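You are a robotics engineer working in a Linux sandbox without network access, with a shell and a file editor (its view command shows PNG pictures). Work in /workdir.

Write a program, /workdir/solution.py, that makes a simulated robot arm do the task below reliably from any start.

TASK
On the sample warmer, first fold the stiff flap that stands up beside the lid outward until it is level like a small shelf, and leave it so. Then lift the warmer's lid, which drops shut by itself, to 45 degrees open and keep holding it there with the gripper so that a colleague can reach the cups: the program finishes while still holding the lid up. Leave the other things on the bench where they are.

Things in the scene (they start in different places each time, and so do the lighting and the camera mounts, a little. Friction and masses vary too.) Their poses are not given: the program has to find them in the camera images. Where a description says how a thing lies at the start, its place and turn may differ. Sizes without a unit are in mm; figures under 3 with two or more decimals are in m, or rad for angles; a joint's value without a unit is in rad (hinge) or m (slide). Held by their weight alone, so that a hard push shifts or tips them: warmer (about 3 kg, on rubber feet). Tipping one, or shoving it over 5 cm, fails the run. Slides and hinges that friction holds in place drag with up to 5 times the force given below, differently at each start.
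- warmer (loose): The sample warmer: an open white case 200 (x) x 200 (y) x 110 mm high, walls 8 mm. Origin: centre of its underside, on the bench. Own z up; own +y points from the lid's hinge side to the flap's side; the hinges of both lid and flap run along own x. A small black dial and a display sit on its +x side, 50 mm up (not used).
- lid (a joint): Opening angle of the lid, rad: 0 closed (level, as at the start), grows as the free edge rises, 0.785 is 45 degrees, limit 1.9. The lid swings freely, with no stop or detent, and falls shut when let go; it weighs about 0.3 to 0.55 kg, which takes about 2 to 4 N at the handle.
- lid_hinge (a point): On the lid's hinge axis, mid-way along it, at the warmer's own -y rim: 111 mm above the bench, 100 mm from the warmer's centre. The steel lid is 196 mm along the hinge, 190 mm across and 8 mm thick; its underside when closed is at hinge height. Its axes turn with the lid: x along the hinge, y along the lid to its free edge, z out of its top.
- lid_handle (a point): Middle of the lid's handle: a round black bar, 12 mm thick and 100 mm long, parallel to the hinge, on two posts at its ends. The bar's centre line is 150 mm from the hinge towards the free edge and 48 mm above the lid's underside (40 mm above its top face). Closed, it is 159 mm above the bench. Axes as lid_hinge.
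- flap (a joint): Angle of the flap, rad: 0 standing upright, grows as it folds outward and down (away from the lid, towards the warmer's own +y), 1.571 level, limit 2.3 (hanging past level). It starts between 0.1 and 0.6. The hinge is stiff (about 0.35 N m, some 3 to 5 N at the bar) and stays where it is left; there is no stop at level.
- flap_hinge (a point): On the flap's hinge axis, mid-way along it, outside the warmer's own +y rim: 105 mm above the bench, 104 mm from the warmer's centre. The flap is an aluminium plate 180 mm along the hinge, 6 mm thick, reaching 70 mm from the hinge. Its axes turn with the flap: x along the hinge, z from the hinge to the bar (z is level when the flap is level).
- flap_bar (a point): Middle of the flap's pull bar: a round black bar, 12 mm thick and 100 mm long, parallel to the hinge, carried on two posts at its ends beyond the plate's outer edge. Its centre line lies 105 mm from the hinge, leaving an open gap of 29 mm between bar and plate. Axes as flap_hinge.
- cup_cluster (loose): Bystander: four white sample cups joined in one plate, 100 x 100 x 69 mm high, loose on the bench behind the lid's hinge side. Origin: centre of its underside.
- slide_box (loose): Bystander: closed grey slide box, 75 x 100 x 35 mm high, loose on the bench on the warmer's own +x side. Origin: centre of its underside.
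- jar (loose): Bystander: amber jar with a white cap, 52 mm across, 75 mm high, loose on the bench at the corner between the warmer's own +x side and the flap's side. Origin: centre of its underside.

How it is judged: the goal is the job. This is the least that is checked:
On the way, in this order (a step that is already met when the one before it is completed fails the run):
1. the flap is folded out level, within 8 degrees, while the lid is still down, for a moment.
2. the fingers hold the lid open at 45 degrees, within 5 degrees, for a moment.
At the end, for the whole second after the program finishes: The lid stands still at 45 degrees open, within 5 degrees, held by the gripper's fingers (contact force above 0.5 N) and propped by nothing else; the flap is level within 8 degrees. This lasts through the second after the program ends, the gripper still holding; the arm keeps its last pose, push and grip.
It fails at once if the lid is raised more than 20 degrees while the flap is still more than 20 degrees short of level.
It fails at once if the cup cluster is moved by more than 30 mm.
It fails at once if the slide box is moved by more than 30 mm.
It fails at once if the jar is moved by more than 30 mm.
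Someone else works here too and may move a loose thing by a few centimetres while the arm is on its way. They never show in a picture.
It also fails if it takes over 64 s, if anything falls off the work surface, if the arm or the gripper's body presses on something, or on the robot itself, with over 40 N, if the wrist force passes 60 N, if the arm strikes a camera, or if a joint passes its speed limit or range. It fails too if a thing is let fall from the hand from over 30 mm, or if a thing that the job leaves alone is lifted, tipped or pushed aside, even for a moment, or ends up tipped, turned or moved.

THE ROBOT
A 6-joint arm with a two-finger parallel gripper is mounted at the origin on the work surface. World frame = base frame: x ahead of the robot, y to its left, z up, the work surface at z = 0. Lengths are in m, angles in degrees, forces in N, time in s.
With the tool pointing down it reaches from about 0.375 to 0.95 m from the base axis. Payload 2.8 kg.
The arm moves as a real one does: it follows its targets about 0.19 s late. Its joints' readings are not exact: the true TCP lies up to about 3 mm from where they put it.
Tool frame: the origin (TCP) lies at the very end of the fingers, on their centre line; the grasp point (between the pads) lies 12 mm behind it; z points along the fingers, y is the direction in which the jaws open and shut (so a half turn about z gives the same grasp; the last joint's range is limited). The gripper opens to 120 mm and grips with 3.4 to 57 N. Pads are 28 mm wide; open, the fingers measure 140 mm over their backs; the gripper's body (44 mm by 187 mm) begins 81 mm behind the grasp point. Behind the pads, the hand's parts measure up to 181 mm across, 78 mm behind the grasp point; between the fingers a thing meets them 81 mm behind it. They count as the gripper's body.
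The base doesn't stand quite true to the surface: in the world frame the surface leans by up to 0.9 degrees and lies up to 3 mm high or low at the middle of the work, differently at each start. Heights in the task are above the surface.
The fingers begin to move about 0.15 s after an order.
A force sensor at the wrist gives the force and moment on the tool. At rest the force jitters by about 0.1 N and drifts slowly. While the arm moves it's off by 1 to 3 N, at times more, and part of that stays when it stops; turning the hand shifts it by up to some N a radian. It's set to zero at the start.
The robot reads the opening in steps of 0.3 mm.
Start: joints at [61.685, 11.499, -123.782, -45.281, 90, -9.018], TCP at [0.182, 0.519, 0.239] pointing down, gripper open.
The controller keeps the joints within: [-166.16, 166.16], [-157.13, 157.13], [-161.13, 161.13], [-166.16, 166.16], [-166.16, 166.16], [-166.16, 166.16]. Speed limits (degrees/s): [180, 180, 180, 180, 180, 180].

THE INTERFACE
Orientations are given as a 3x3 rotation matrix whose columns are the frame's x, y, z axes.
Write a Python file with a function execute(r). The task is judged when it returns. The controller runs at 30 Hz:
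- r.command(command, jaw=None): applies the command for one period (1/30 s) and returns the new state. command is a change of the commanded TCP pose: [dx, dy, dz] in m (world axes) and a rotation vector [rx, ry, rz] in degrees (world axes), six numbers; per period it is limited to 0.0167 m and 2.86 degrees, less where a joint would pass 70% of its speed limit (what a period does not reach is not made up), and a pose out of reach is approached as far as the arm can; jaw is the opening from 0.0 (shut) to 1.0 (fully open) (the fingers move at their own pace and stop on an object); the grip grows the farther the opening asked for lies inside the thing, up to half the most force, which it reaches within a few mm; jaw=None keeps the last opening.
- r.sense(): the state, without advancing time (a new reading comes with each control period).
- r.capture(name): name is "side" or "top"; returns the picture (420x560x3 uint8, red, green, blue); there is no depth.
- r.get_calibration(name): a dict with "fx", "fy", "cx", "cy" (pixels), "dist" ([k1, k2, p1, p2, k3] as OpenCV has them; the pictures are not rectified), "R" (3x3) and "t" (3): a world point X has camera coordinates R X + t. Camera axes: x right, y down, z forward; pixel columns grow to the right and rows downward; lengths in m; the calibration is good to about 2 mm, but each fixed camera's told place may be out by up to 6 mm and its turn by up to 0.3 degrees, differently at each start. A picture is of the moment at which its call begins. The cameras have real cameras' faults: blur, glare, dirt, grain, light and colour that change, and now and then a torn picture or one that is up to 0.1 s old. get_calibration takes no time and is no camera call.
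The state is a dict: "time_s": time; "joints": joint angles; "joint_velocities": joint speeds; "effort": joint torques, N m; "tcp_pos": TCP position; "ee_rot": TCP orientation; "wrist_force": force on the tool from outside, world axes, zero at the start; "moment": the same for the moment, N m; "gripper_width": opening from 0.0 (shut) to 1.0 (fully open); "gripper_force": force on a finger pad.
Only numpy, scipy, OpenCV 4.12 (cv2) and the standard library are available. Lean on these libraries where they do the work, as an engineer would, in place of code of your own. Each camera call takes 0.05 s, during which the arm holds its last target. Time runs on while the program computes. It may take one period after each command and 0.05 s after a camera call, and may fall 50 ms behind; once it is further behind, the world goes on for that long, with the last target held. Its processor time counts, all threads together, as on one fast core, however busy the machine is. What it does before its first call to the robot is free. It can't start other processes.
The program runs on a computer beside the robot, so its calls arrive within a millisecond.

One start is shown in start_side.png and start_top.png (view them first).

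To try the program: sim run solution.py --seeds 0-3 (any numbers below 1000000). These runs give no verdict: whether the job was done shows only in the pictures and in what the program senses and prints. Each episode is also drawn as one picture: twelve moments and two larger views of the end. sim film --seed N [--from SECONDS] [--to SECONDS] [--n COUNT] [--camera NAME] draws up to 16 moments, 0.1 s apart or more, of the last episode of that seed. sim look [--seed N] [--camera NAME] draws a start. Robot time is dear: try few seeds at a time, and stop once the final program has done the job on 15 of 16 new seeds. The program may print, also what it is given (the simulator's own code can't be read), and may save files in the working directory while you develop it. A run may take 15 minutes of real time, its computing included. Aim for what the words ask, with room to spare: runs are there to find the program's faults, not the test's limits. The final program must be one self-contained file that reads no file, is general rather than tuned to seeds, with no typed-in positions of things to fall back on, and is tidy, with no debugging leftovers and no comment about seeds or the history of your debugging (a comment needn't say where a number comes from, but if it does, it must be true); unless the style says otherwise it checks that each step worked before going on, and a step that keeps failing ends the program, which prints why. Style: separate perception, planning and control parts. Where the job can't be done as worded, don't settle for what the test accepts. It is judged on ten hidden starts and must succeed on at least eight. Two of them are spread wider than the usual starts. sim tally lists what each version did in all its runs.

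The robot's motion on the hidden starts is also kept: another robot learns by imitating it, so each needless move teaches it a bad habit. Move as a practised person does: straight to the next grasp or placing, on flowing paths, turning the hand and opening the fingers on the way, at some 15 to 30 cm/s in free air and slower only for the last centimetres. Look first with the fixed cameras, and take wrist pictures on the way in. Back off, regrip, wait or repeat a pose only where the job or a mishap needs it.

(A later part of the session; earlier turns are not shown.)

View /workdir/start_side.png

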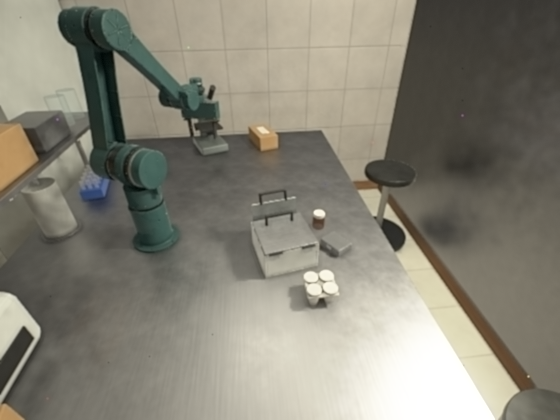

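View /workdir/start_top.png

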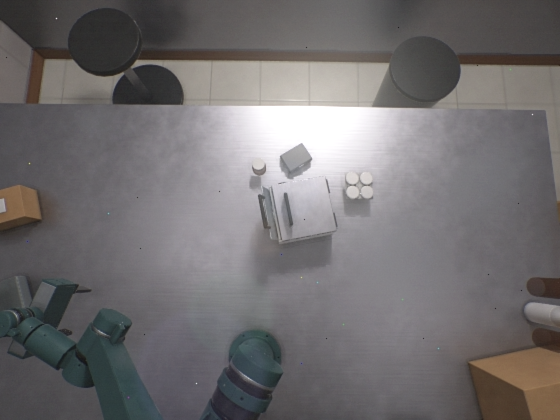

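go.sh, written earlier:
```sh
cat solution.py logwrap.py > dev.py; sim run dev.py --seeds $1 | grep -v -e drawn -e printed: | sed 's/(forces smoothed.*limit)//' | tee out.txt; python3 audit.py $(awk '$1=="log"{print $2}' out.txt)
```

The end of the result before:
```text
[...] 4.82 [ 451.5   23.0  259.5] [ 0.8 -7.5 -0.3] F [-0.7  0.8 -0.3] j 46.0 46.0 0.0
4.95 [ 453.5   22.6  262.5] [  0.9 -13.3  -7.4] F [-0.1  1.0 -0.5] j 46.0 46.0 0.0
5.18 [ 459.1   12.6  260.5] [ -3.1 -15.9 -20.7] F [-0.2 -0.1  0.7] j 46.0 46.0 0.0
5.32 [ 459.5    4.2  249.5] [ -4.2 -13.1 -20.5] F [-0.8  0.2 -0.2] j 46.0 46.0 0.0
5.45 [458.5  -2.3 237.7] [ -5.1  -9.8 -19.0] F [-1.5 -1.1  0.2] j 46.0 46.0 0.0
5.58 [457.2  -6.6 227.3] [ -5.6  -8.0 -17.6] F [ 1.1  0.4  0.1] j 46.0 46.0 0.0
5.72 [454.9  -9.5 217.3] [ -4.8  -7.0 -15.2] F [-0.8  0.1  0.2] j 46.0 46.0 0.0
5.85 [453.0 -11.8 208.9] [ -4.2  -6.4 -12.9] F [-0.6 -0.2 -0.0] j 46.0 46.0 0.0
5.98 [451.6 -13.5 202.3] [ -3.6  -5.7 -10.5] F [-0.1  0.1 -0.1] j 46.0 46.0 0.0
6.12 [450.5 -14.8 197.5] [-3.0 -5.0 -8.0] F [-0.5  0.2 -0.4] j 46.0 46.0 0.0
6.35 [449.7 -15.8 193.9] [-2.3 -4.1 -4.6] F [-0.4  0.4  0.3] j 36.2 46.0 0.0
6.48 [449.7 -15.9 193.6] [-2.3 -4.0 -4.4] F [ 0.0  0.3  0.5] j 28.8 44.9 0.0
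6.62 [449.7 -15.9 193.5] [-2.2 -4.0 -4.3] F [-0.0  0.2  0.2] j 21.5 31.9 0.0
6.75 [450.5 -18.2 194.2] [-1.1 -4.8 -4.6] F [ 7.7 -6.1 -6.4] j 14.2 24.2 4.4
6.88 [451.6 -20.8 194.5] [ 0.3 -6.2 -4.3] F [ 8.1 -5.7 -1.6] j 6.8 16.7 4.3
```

```bash
cd /workdir; bash go.sh 100-107
```

View /workdir/z.png

```text
seed 100: ran (14.94 s, 0.21 s of it while the program computed)
  peaks : {'wrist_N': 13.93, 'joint_speed': 0.2}
    Done: flap at 91.1 degrees, lid held at 46.2 degrees.
    log 337642
seed 101: ran (14.94 s, 0.17 s of it while the program computed)
  peaks : {'wrist_N': 17.56, 'joint_speed': 0.19}
    Done: flap at 89.9 degrees, lid held at 45.1 degrees.
    log 296814
seed 102: ran (14.59 s, 0.16 s of it while the program computed)
  peaks : {'wrist_N': 17.16, 'joint_speed': 0.22}
    Done: flap at 89.9 degrees, lid held at 45.2 degrees.
    log 206367
seed 103: ran (15.04 s, 0.17 s of it while the program computed)
  peaks : {'wrist_N': 16.06, 'joint_speed': 0.3}
    Done: flap at 88.7 degrees, lid held at 45.6 degrees.
    log 885213
seed 104: ran (14.75 s, 0.18 s of it while the program computed)
  peaks : {'wrist_N': 18.46, 'joint_speed': 0.24}
    Done: flap at 91.7 degrees, lid held at 45.6 degrees.
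    log 075711
seed 105: ran (13.97 s, 0.17 s of it while the program computed)
  peaks : {'wrist_N': 17.64, 'joint_speed': 0.2}
    Done: flap at 89.0 degrees, lid held at 44.5 degrees.
    log 738325
seed 106: ran (14.72 s, 0.18 s of it while the program computed)
  peaks : {'wrist_N': 15.29, 'joint_speed': 0.23}
    Done: flap at 89.2 degrees, lid held at 45.9 degrees.
    log 251913
seed 107: ran (15.29 s, 0.19 s of it while the program computed)
  peaks : {'wrist_N': 15.19, 'joint_speed': 0.2}
    Done: flap at 92.2 degrees, lid held at 46.1 degrees.
    log 141604
8 run
337642 [ 536.3 -120.4] [-6.4 34.7] lid(img) 46.75 flap [ 89.9  91.5  91.2] drag 8.5 tip 1.22 Fend [ -1.3  -2.2 -12.7]
      moves 2.2s(0 0 0.0) 2.9s(1 1 0.2) 4.2s(1 1 0.2) 7.0s(0 1 0.4) 8.7s(0 1 -0.2) 9.9s(-0 1 0.5) touch-vision 4.6
296814 [549.7 -93.2] [-2.1 17.7] lid(img) 41.75 flap [ 89.7  89.5  89.8] drag 11.9 tip 1.97 Fend [-5.9  3.5 -1.1]
      moves 2.1s(-0 0 -0.1) 2.9s(-1 -0 -0.4) 4.1s(0 -0 -0.1) 7.2s(1 1 -1.3) 8.9s(1 0 -0.7) 10.1s(0 1 0.1) touch-vision 1.5
206367 [ 464.8 -139.3] [-13.3  32.2] lid(img) 42.5 flap [ 90.2  90.3  89.9] drag 12.2 tip 1.53 Fend [-5.6  3.2 -1.3]
      moves 2.1s(0 0 0.1) 2.8s(0 0 0.1) 4.1s(-0 0 -0.1) 7.0s(-0 0 0.3) 8.6s(0 0 0.1) 9.8s(-2 1 -0.2) touch-vision -1.9
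885213 [ 412.2 -227.0] [  4.9  12.5] lid(img) 45.5 flap [ 88.7  88.9  88.6] drag 7.4 tip 1.11 Fend [-5.7  0.6 -5.4]
      moves 2.4s(0 1 0.1) 3.1s(0 0 0.1) 4.4s(-0 -0 -0.1) 7.6s(1 0 -0.5) 9.2s(1 0 0.1) 10.4s(0 0 -0.2) touch-vision -6.9
075711 [525.9 -48.1] [-27.6  16.6] lid(img) 46.25 flap [ 93.2  92.5  91.4] drag 12.0 tip 1.81 Fend [ 4.9 -0.7 -8.4]
      moves 2.1s(-0 0 -0.2) 2.9s(-0 0 -0.2) 4.1s(-0 0 -0.4) 7.3s(1 1 0.5) 8.9s(-1 1 0.1) 10.2s(-1 1 0.0) touch-vision -2.2
738325 [ 497.7   77.7] [-0.8 19.9] lid(img) 46.0 flap [ 88.8  89.1  89.3] drag 12.0 tip 1.74 Fend [ 4.5  4.5  1.6]
      moves 1.3s(0 0 -0.1) 2.0s(0 -0 0.0) 3.3s(-0 -0 -0.2) 6.4s(-0 1 0.2) 8.0s(-1 0 0.1) 9.2s(-1 0 0.4) touch-vision -5.4
251913 [ 472.2 -118.2] [-4.1 25.8] lid(img) 46.0 flap [ 89.0  88.6  89.3] drag 11.3 tip 1.70 Fend [ -4.3  -2.4 -13.3]
      moves 2.0s(-0 -0 0.0) 2.8s(-0 -0 -0.0) 4.0s(-0 0 0.1) 7.0s(-0 -0 -0.3) 8.6s(0 0 -0.2) 9.8s(0 1 0.2) touch-vision 3.4
141604 [527.9 -53.3] [-7.0 13.4] lid(img) 46.5 flap [ 91.8  91.7  91.9] drag 11.6 tip 2.30 Fend [-5.5 -0.1 -7.0]
      moves 2.0s(-0 0 0.1) 2.7s(-0 0 0.0) 4.0s(-0 1 0.0) 7.2s(-0 -2 -0.7) 8.8s(0 -2 -0.6) 10.1s(-0 -1 0.8) touch-vision 3.4
```

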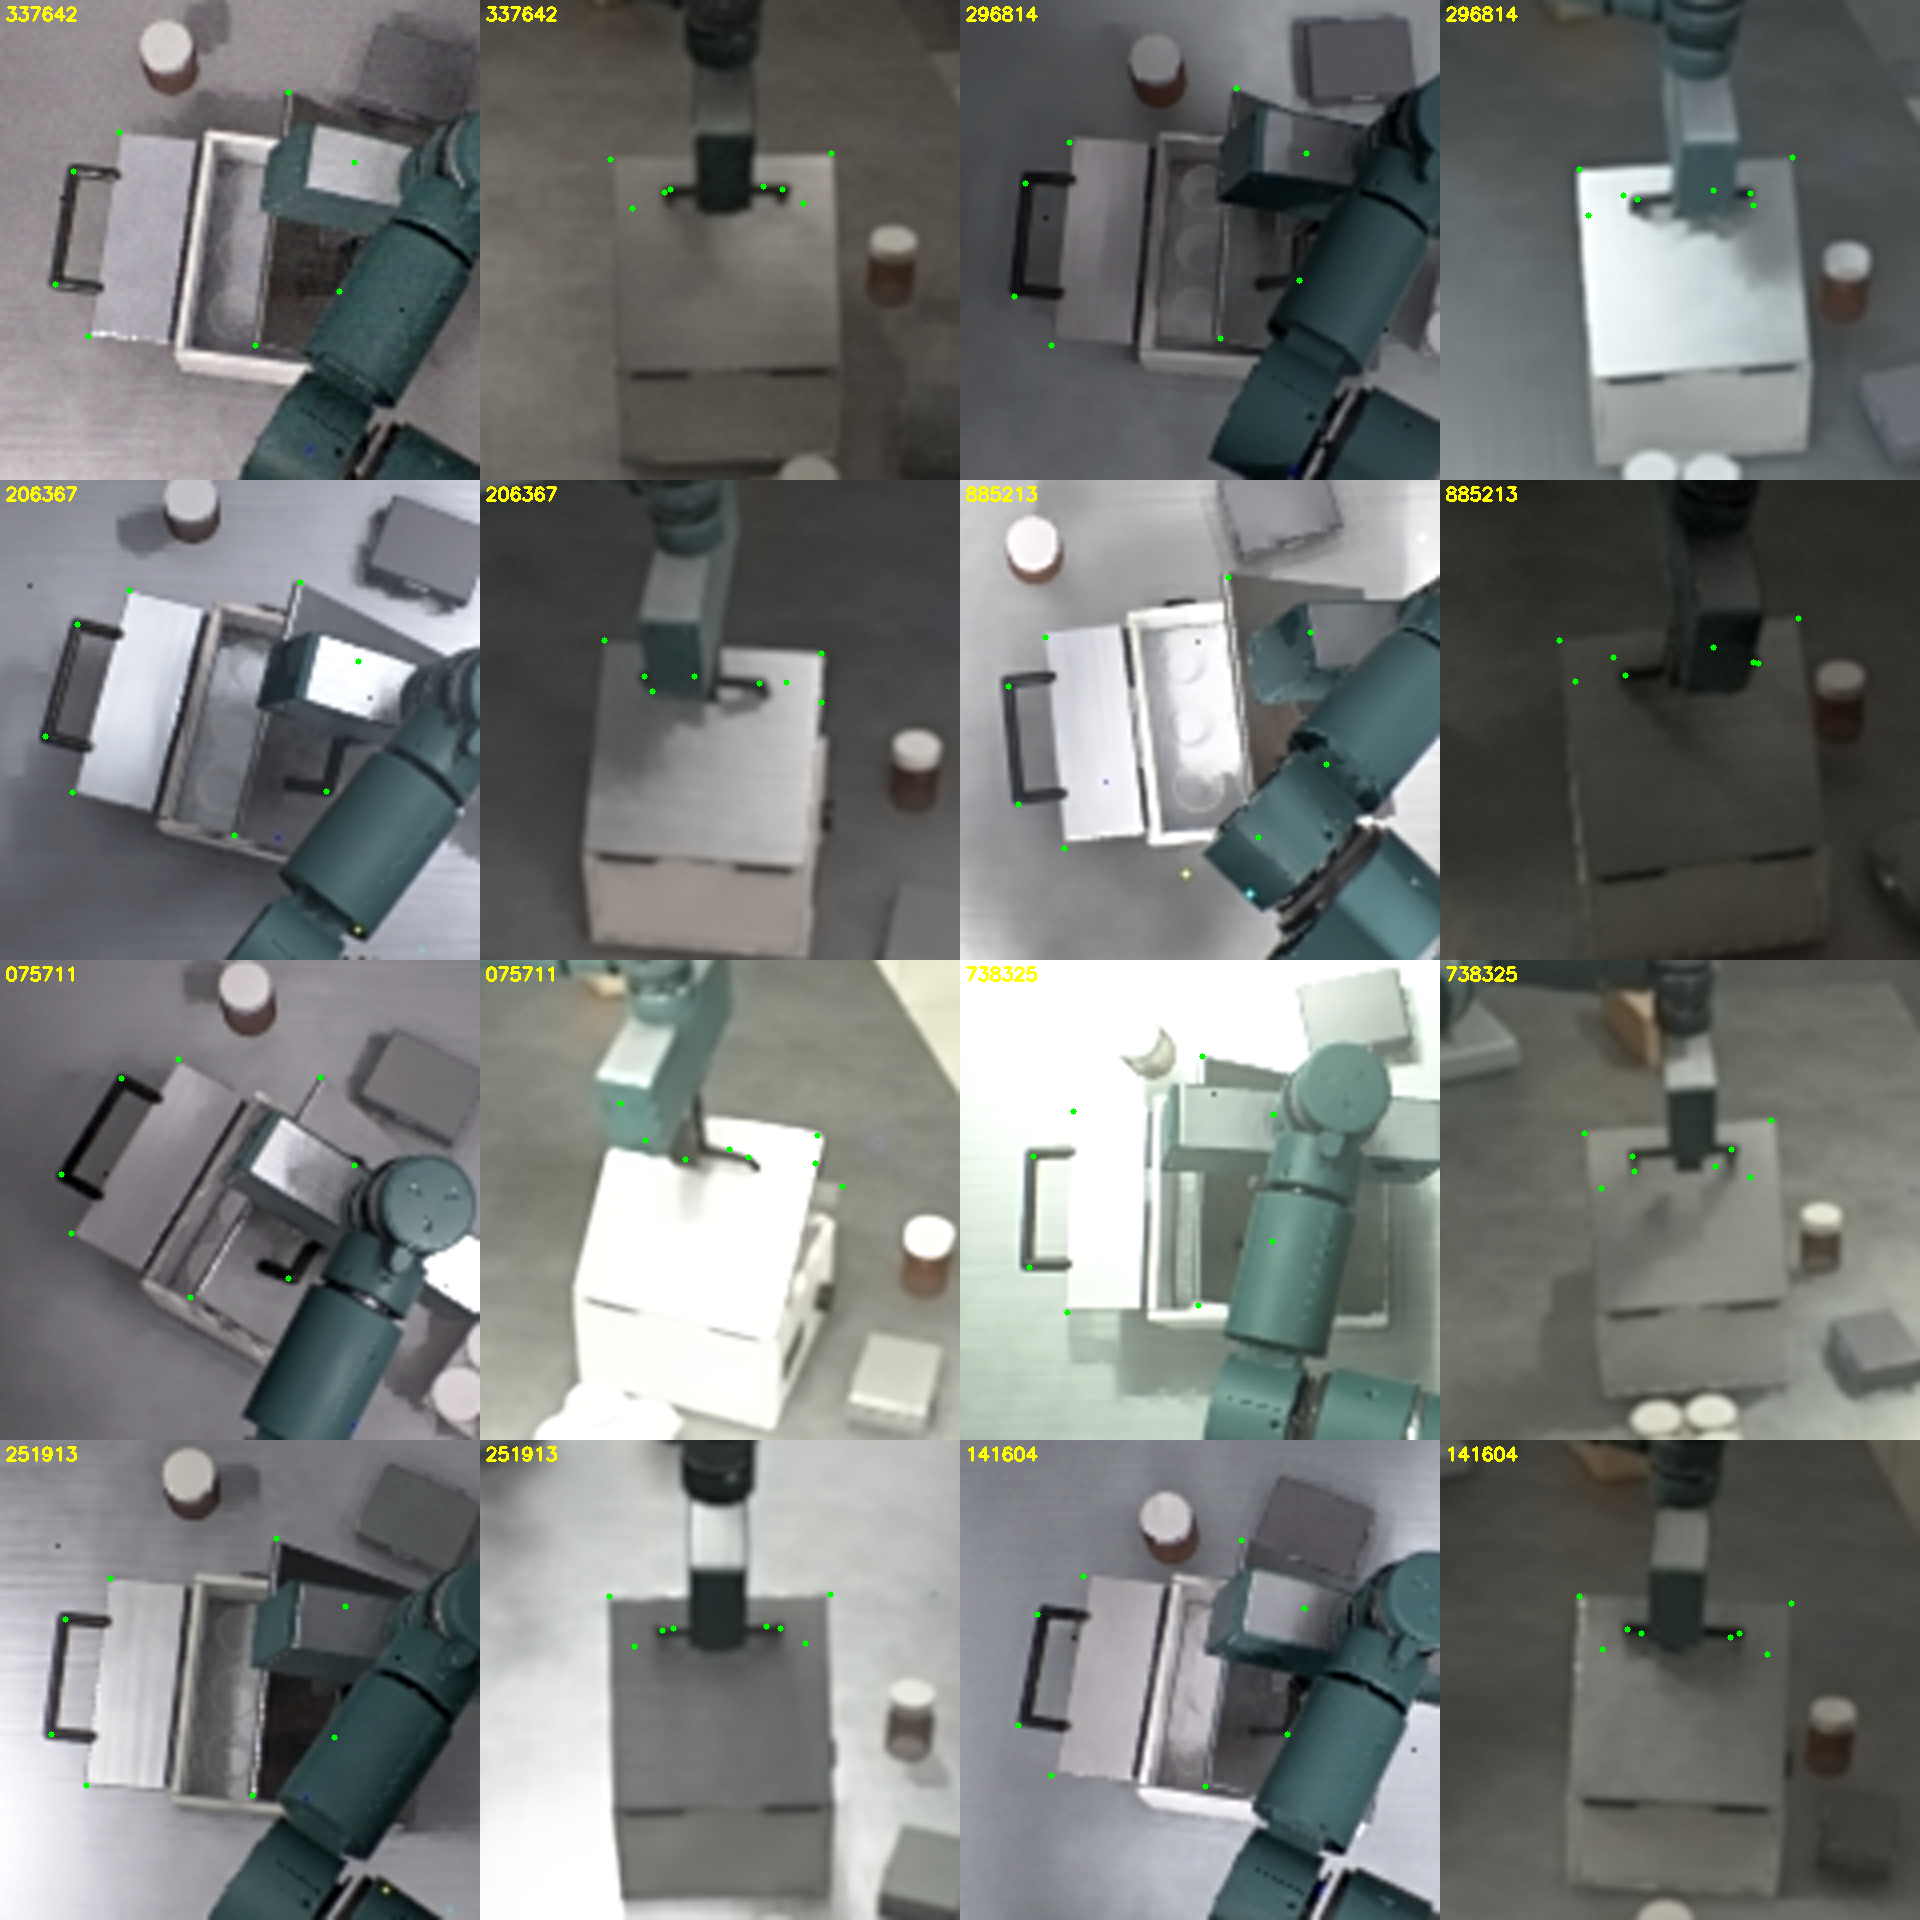

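```bash
cd /workdir; sim run solution.py --seeds 108-115 | tee out.txt | grep -v -e printed: -e drawn| sed 's/(forces smoothed.*limit)//'; python3 - <<'E'
import cv2,numpy as np,re
I=[cv2.imread(p)[675:] for p in re.findall(r'picture: (\S+)',open('/workdir/out.txt').read())]
I=[np.hstack([i[60:340,150:450],i[60:340,750:1050]]) for i in I]
cv2.imwrite('/workdir/z.png',cv2.resize(np.vstack([np.hstack(I[k:k+2]) for k in range(0,8,2)]),None,fx=1.6,fy=1.6,interpolation=cv2.INTER_CUBIC))
E
sim tally; grep -n -i -e seed -e debug -e pickle -e 'open(' solution.py; wc -l solution.py
```

View /workdir/z.png

```text
seed 108: ran (14.07 s, 0.17 s of it while the program computed)
  peaks : {'wrist_N': 18.76, 'joint_speed': 0.22}
    Done: flap at 90.8 degrees, lid held at 45.4 degrees.
seed 109: ran (14.07 s, 0.17 s of it while the program computed)
  peaks : {'wrist_N': 15.57, 'joint_speed': 0.23}
    Done: flap at 91.5 degrees, lid held at 46.0 degrees.
seed 110: ran (14.1 s, 0.1 s of it while the program computed)
  peaks : {'wrist_N': 14.51, 'joint_speed': 0.25}
    Done: flap at 92.3 degrees, lid held at 45.2 degrees.
seed 111: ran (14.34 s, 0.17 s of it while the program computed)
  peaks : {'wrist_N': 15.87, 'joint_speed': 0.24}
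    Done: flap at 89.7 degrees, lid held at 44.3 degrees.
seed 112: ran (14.66 s, 0.16 s of it while the program computed)
  peaks : {'wrist_N': 21.95, 'joint_speed': 0.21}
    Done: flap at 89.2 degrees, lid held at 45.7 degrees.
seed 113: ran (13.86 s, 0.16 s of it while the program computed)
  peaks : {'wrist_N': 17.89, 'joint_speed': 0.29}
    Done: flap at 88.9 degrees, lid held at 45.2 degrees.
seed 114: ran (14.49 s, 0.16 s of it while the program computed)
  peaks : {'wrist_N': 17.8, 'joint_speed': 0.23}
    Done: flap at 88.7 degrees, lid held at 46.0 degrees.
seed 115: ran (14.57 s, 0.2 s of it while the program computed)
  peaks : {'wrist_N': 17.38, 'joint_speed': 0.26}
    Done: flap at 90.7 degrees, lid held at 44.5 degrees.
8 run
version 1, grab.py: 10 runs, on seeds 0-9; peak wrist force 1 N, highest fall 0 mm, largest shift of a thing to be left alone 0 mm
version 2, dev.py: 1 runs, on seeds 4; peak wrist force 20 N, highest fall 0 mm, largest shift of a thing to be left alone 0 mm
version 3, dev.py: 4 runs, on seeds 0-3; peak wrist force 23 N, highest fall 0 mm, largest shift of a thing to be left alone 0 mm
version 4, dev.py: 8 runs, on seeds 5-12; peak wrist force 20 N, highest fall 0 mm, largest shift of a thing to be left alone 0 mm
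version 5, inj.py: 1 runs, on seeds 13; peak wrist force 17 N, highest fall 0 mm, largest shift of a thing to be left alone 0 mm
version 6, inj.py: 1 runs, on seeds 14; peak wrist force 27 N, highest fall 0 mm, largest shift of a thing to be left alone 0 mm
version 7, dev.py: 8 runs, on seeds 100-107; peak wrist force 18 N, highest fall 0 mm, largest shift of a thing to be left alone 0 mm
version 8, solution.py as it stands: 8 runs, on seeds 108-115; peak wrist force 22 N, highest fall 0 mm, largest shift of a thing to be left alone 0 mm
686 solution.py
```

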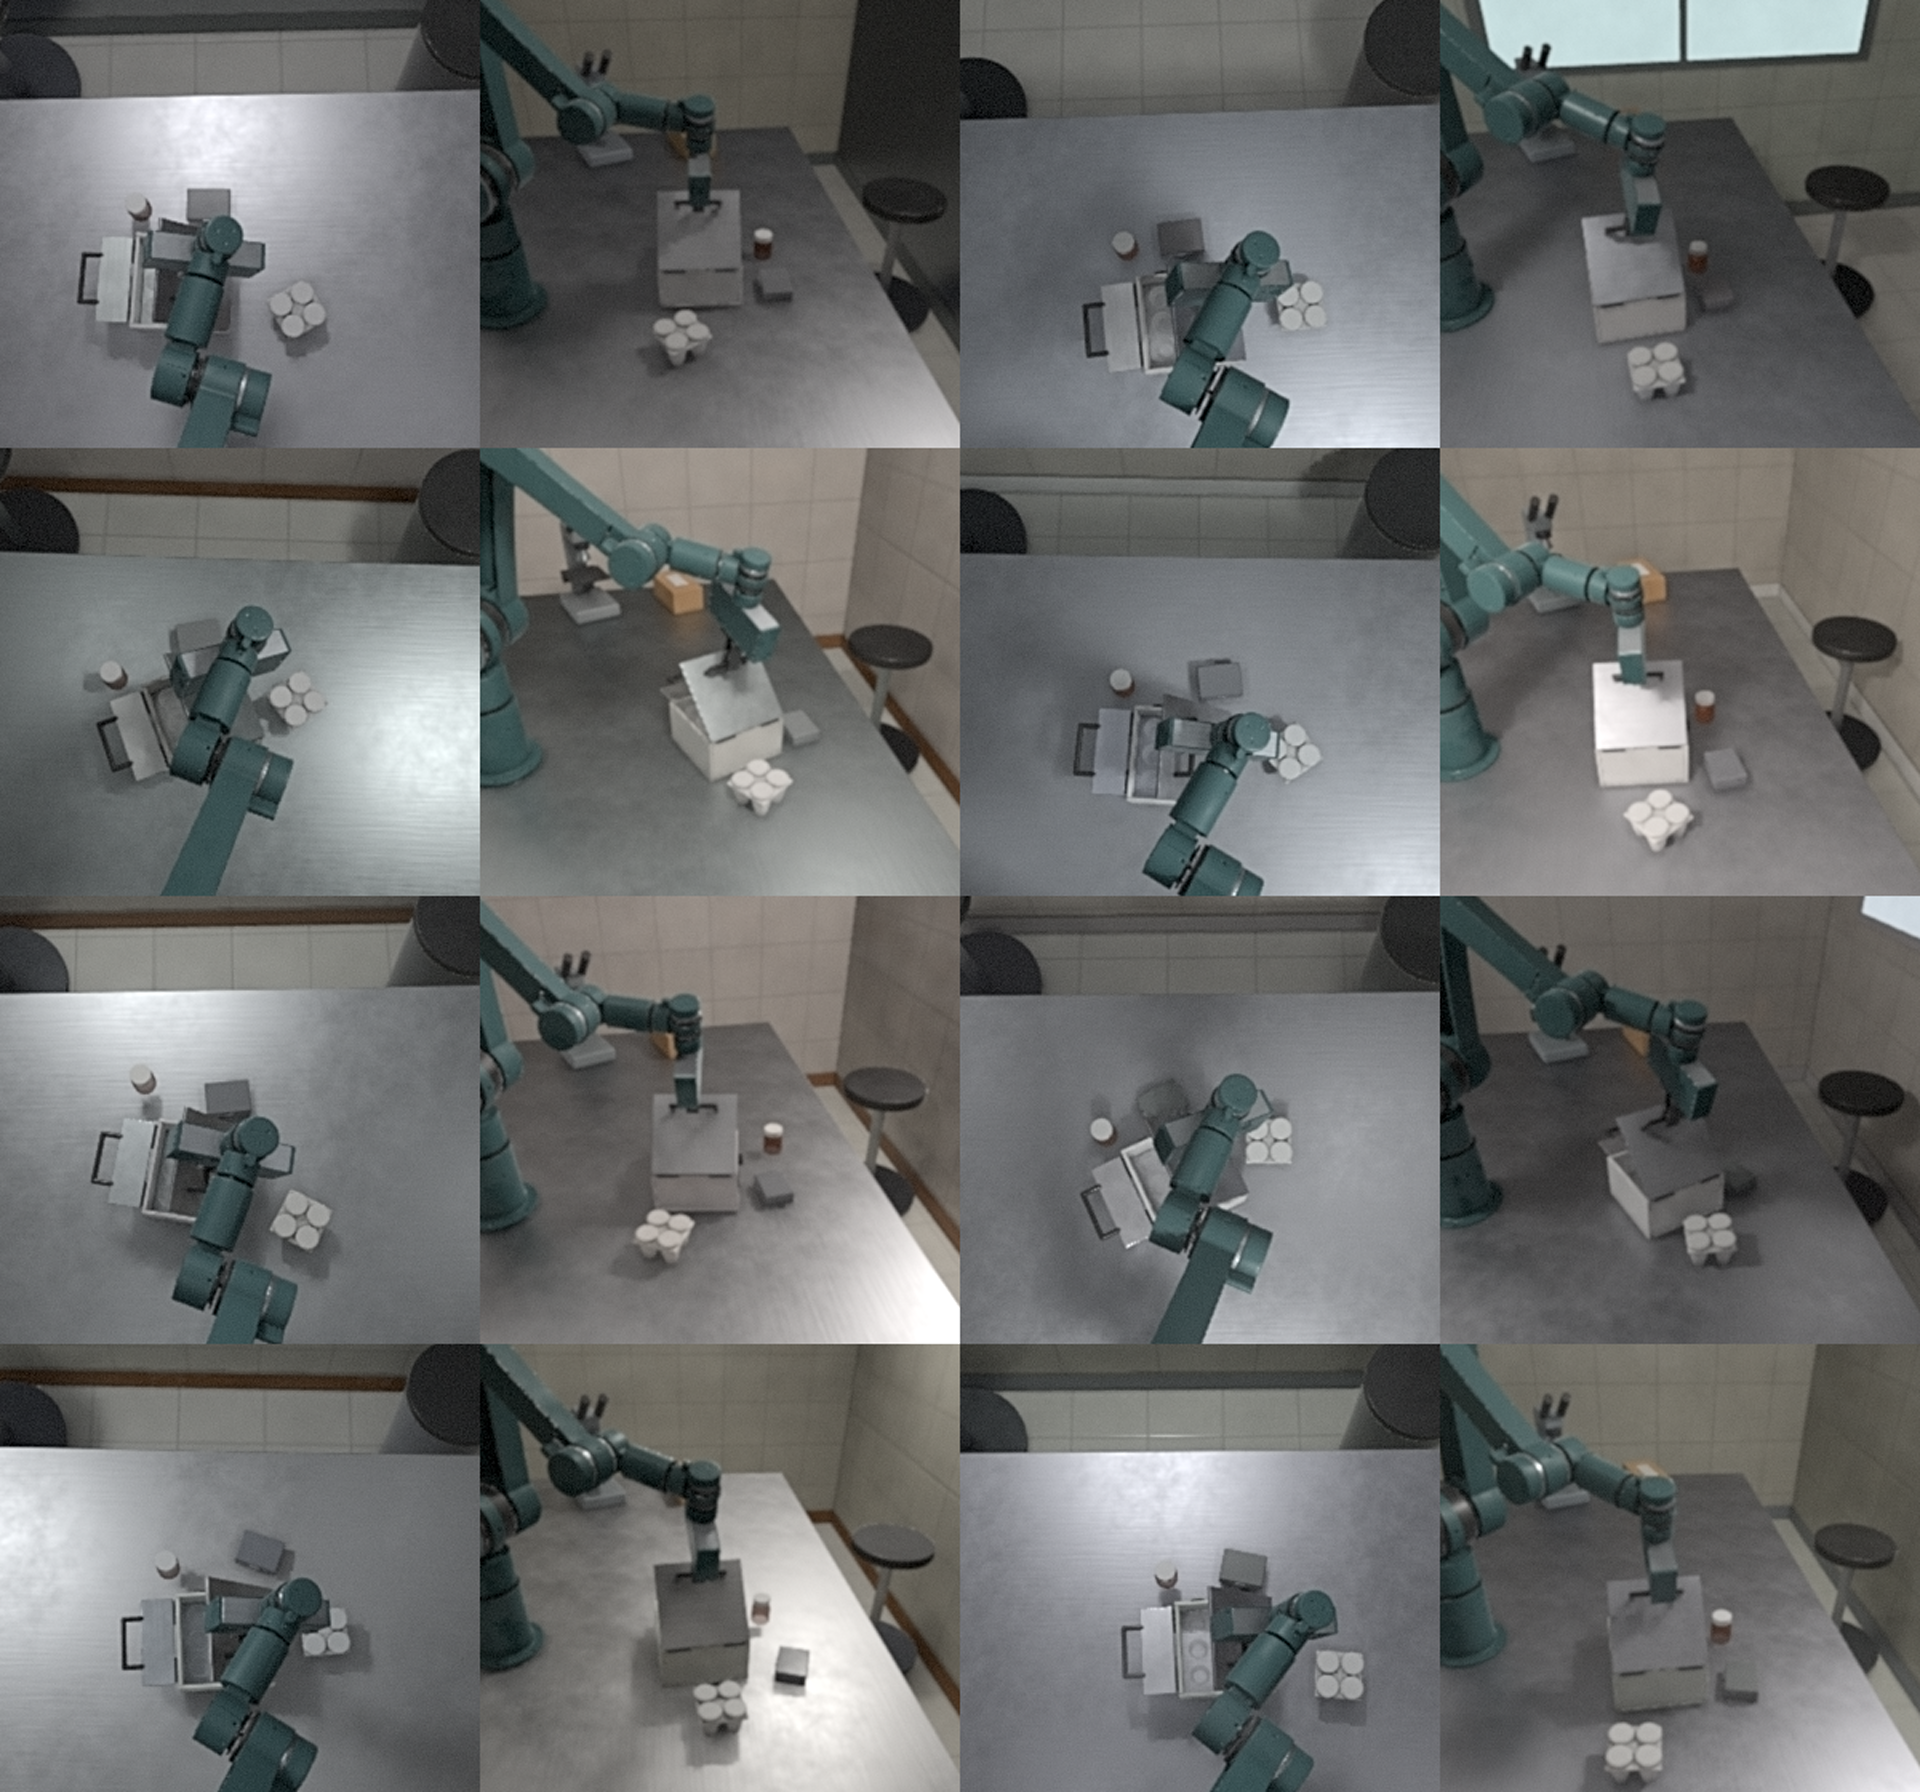

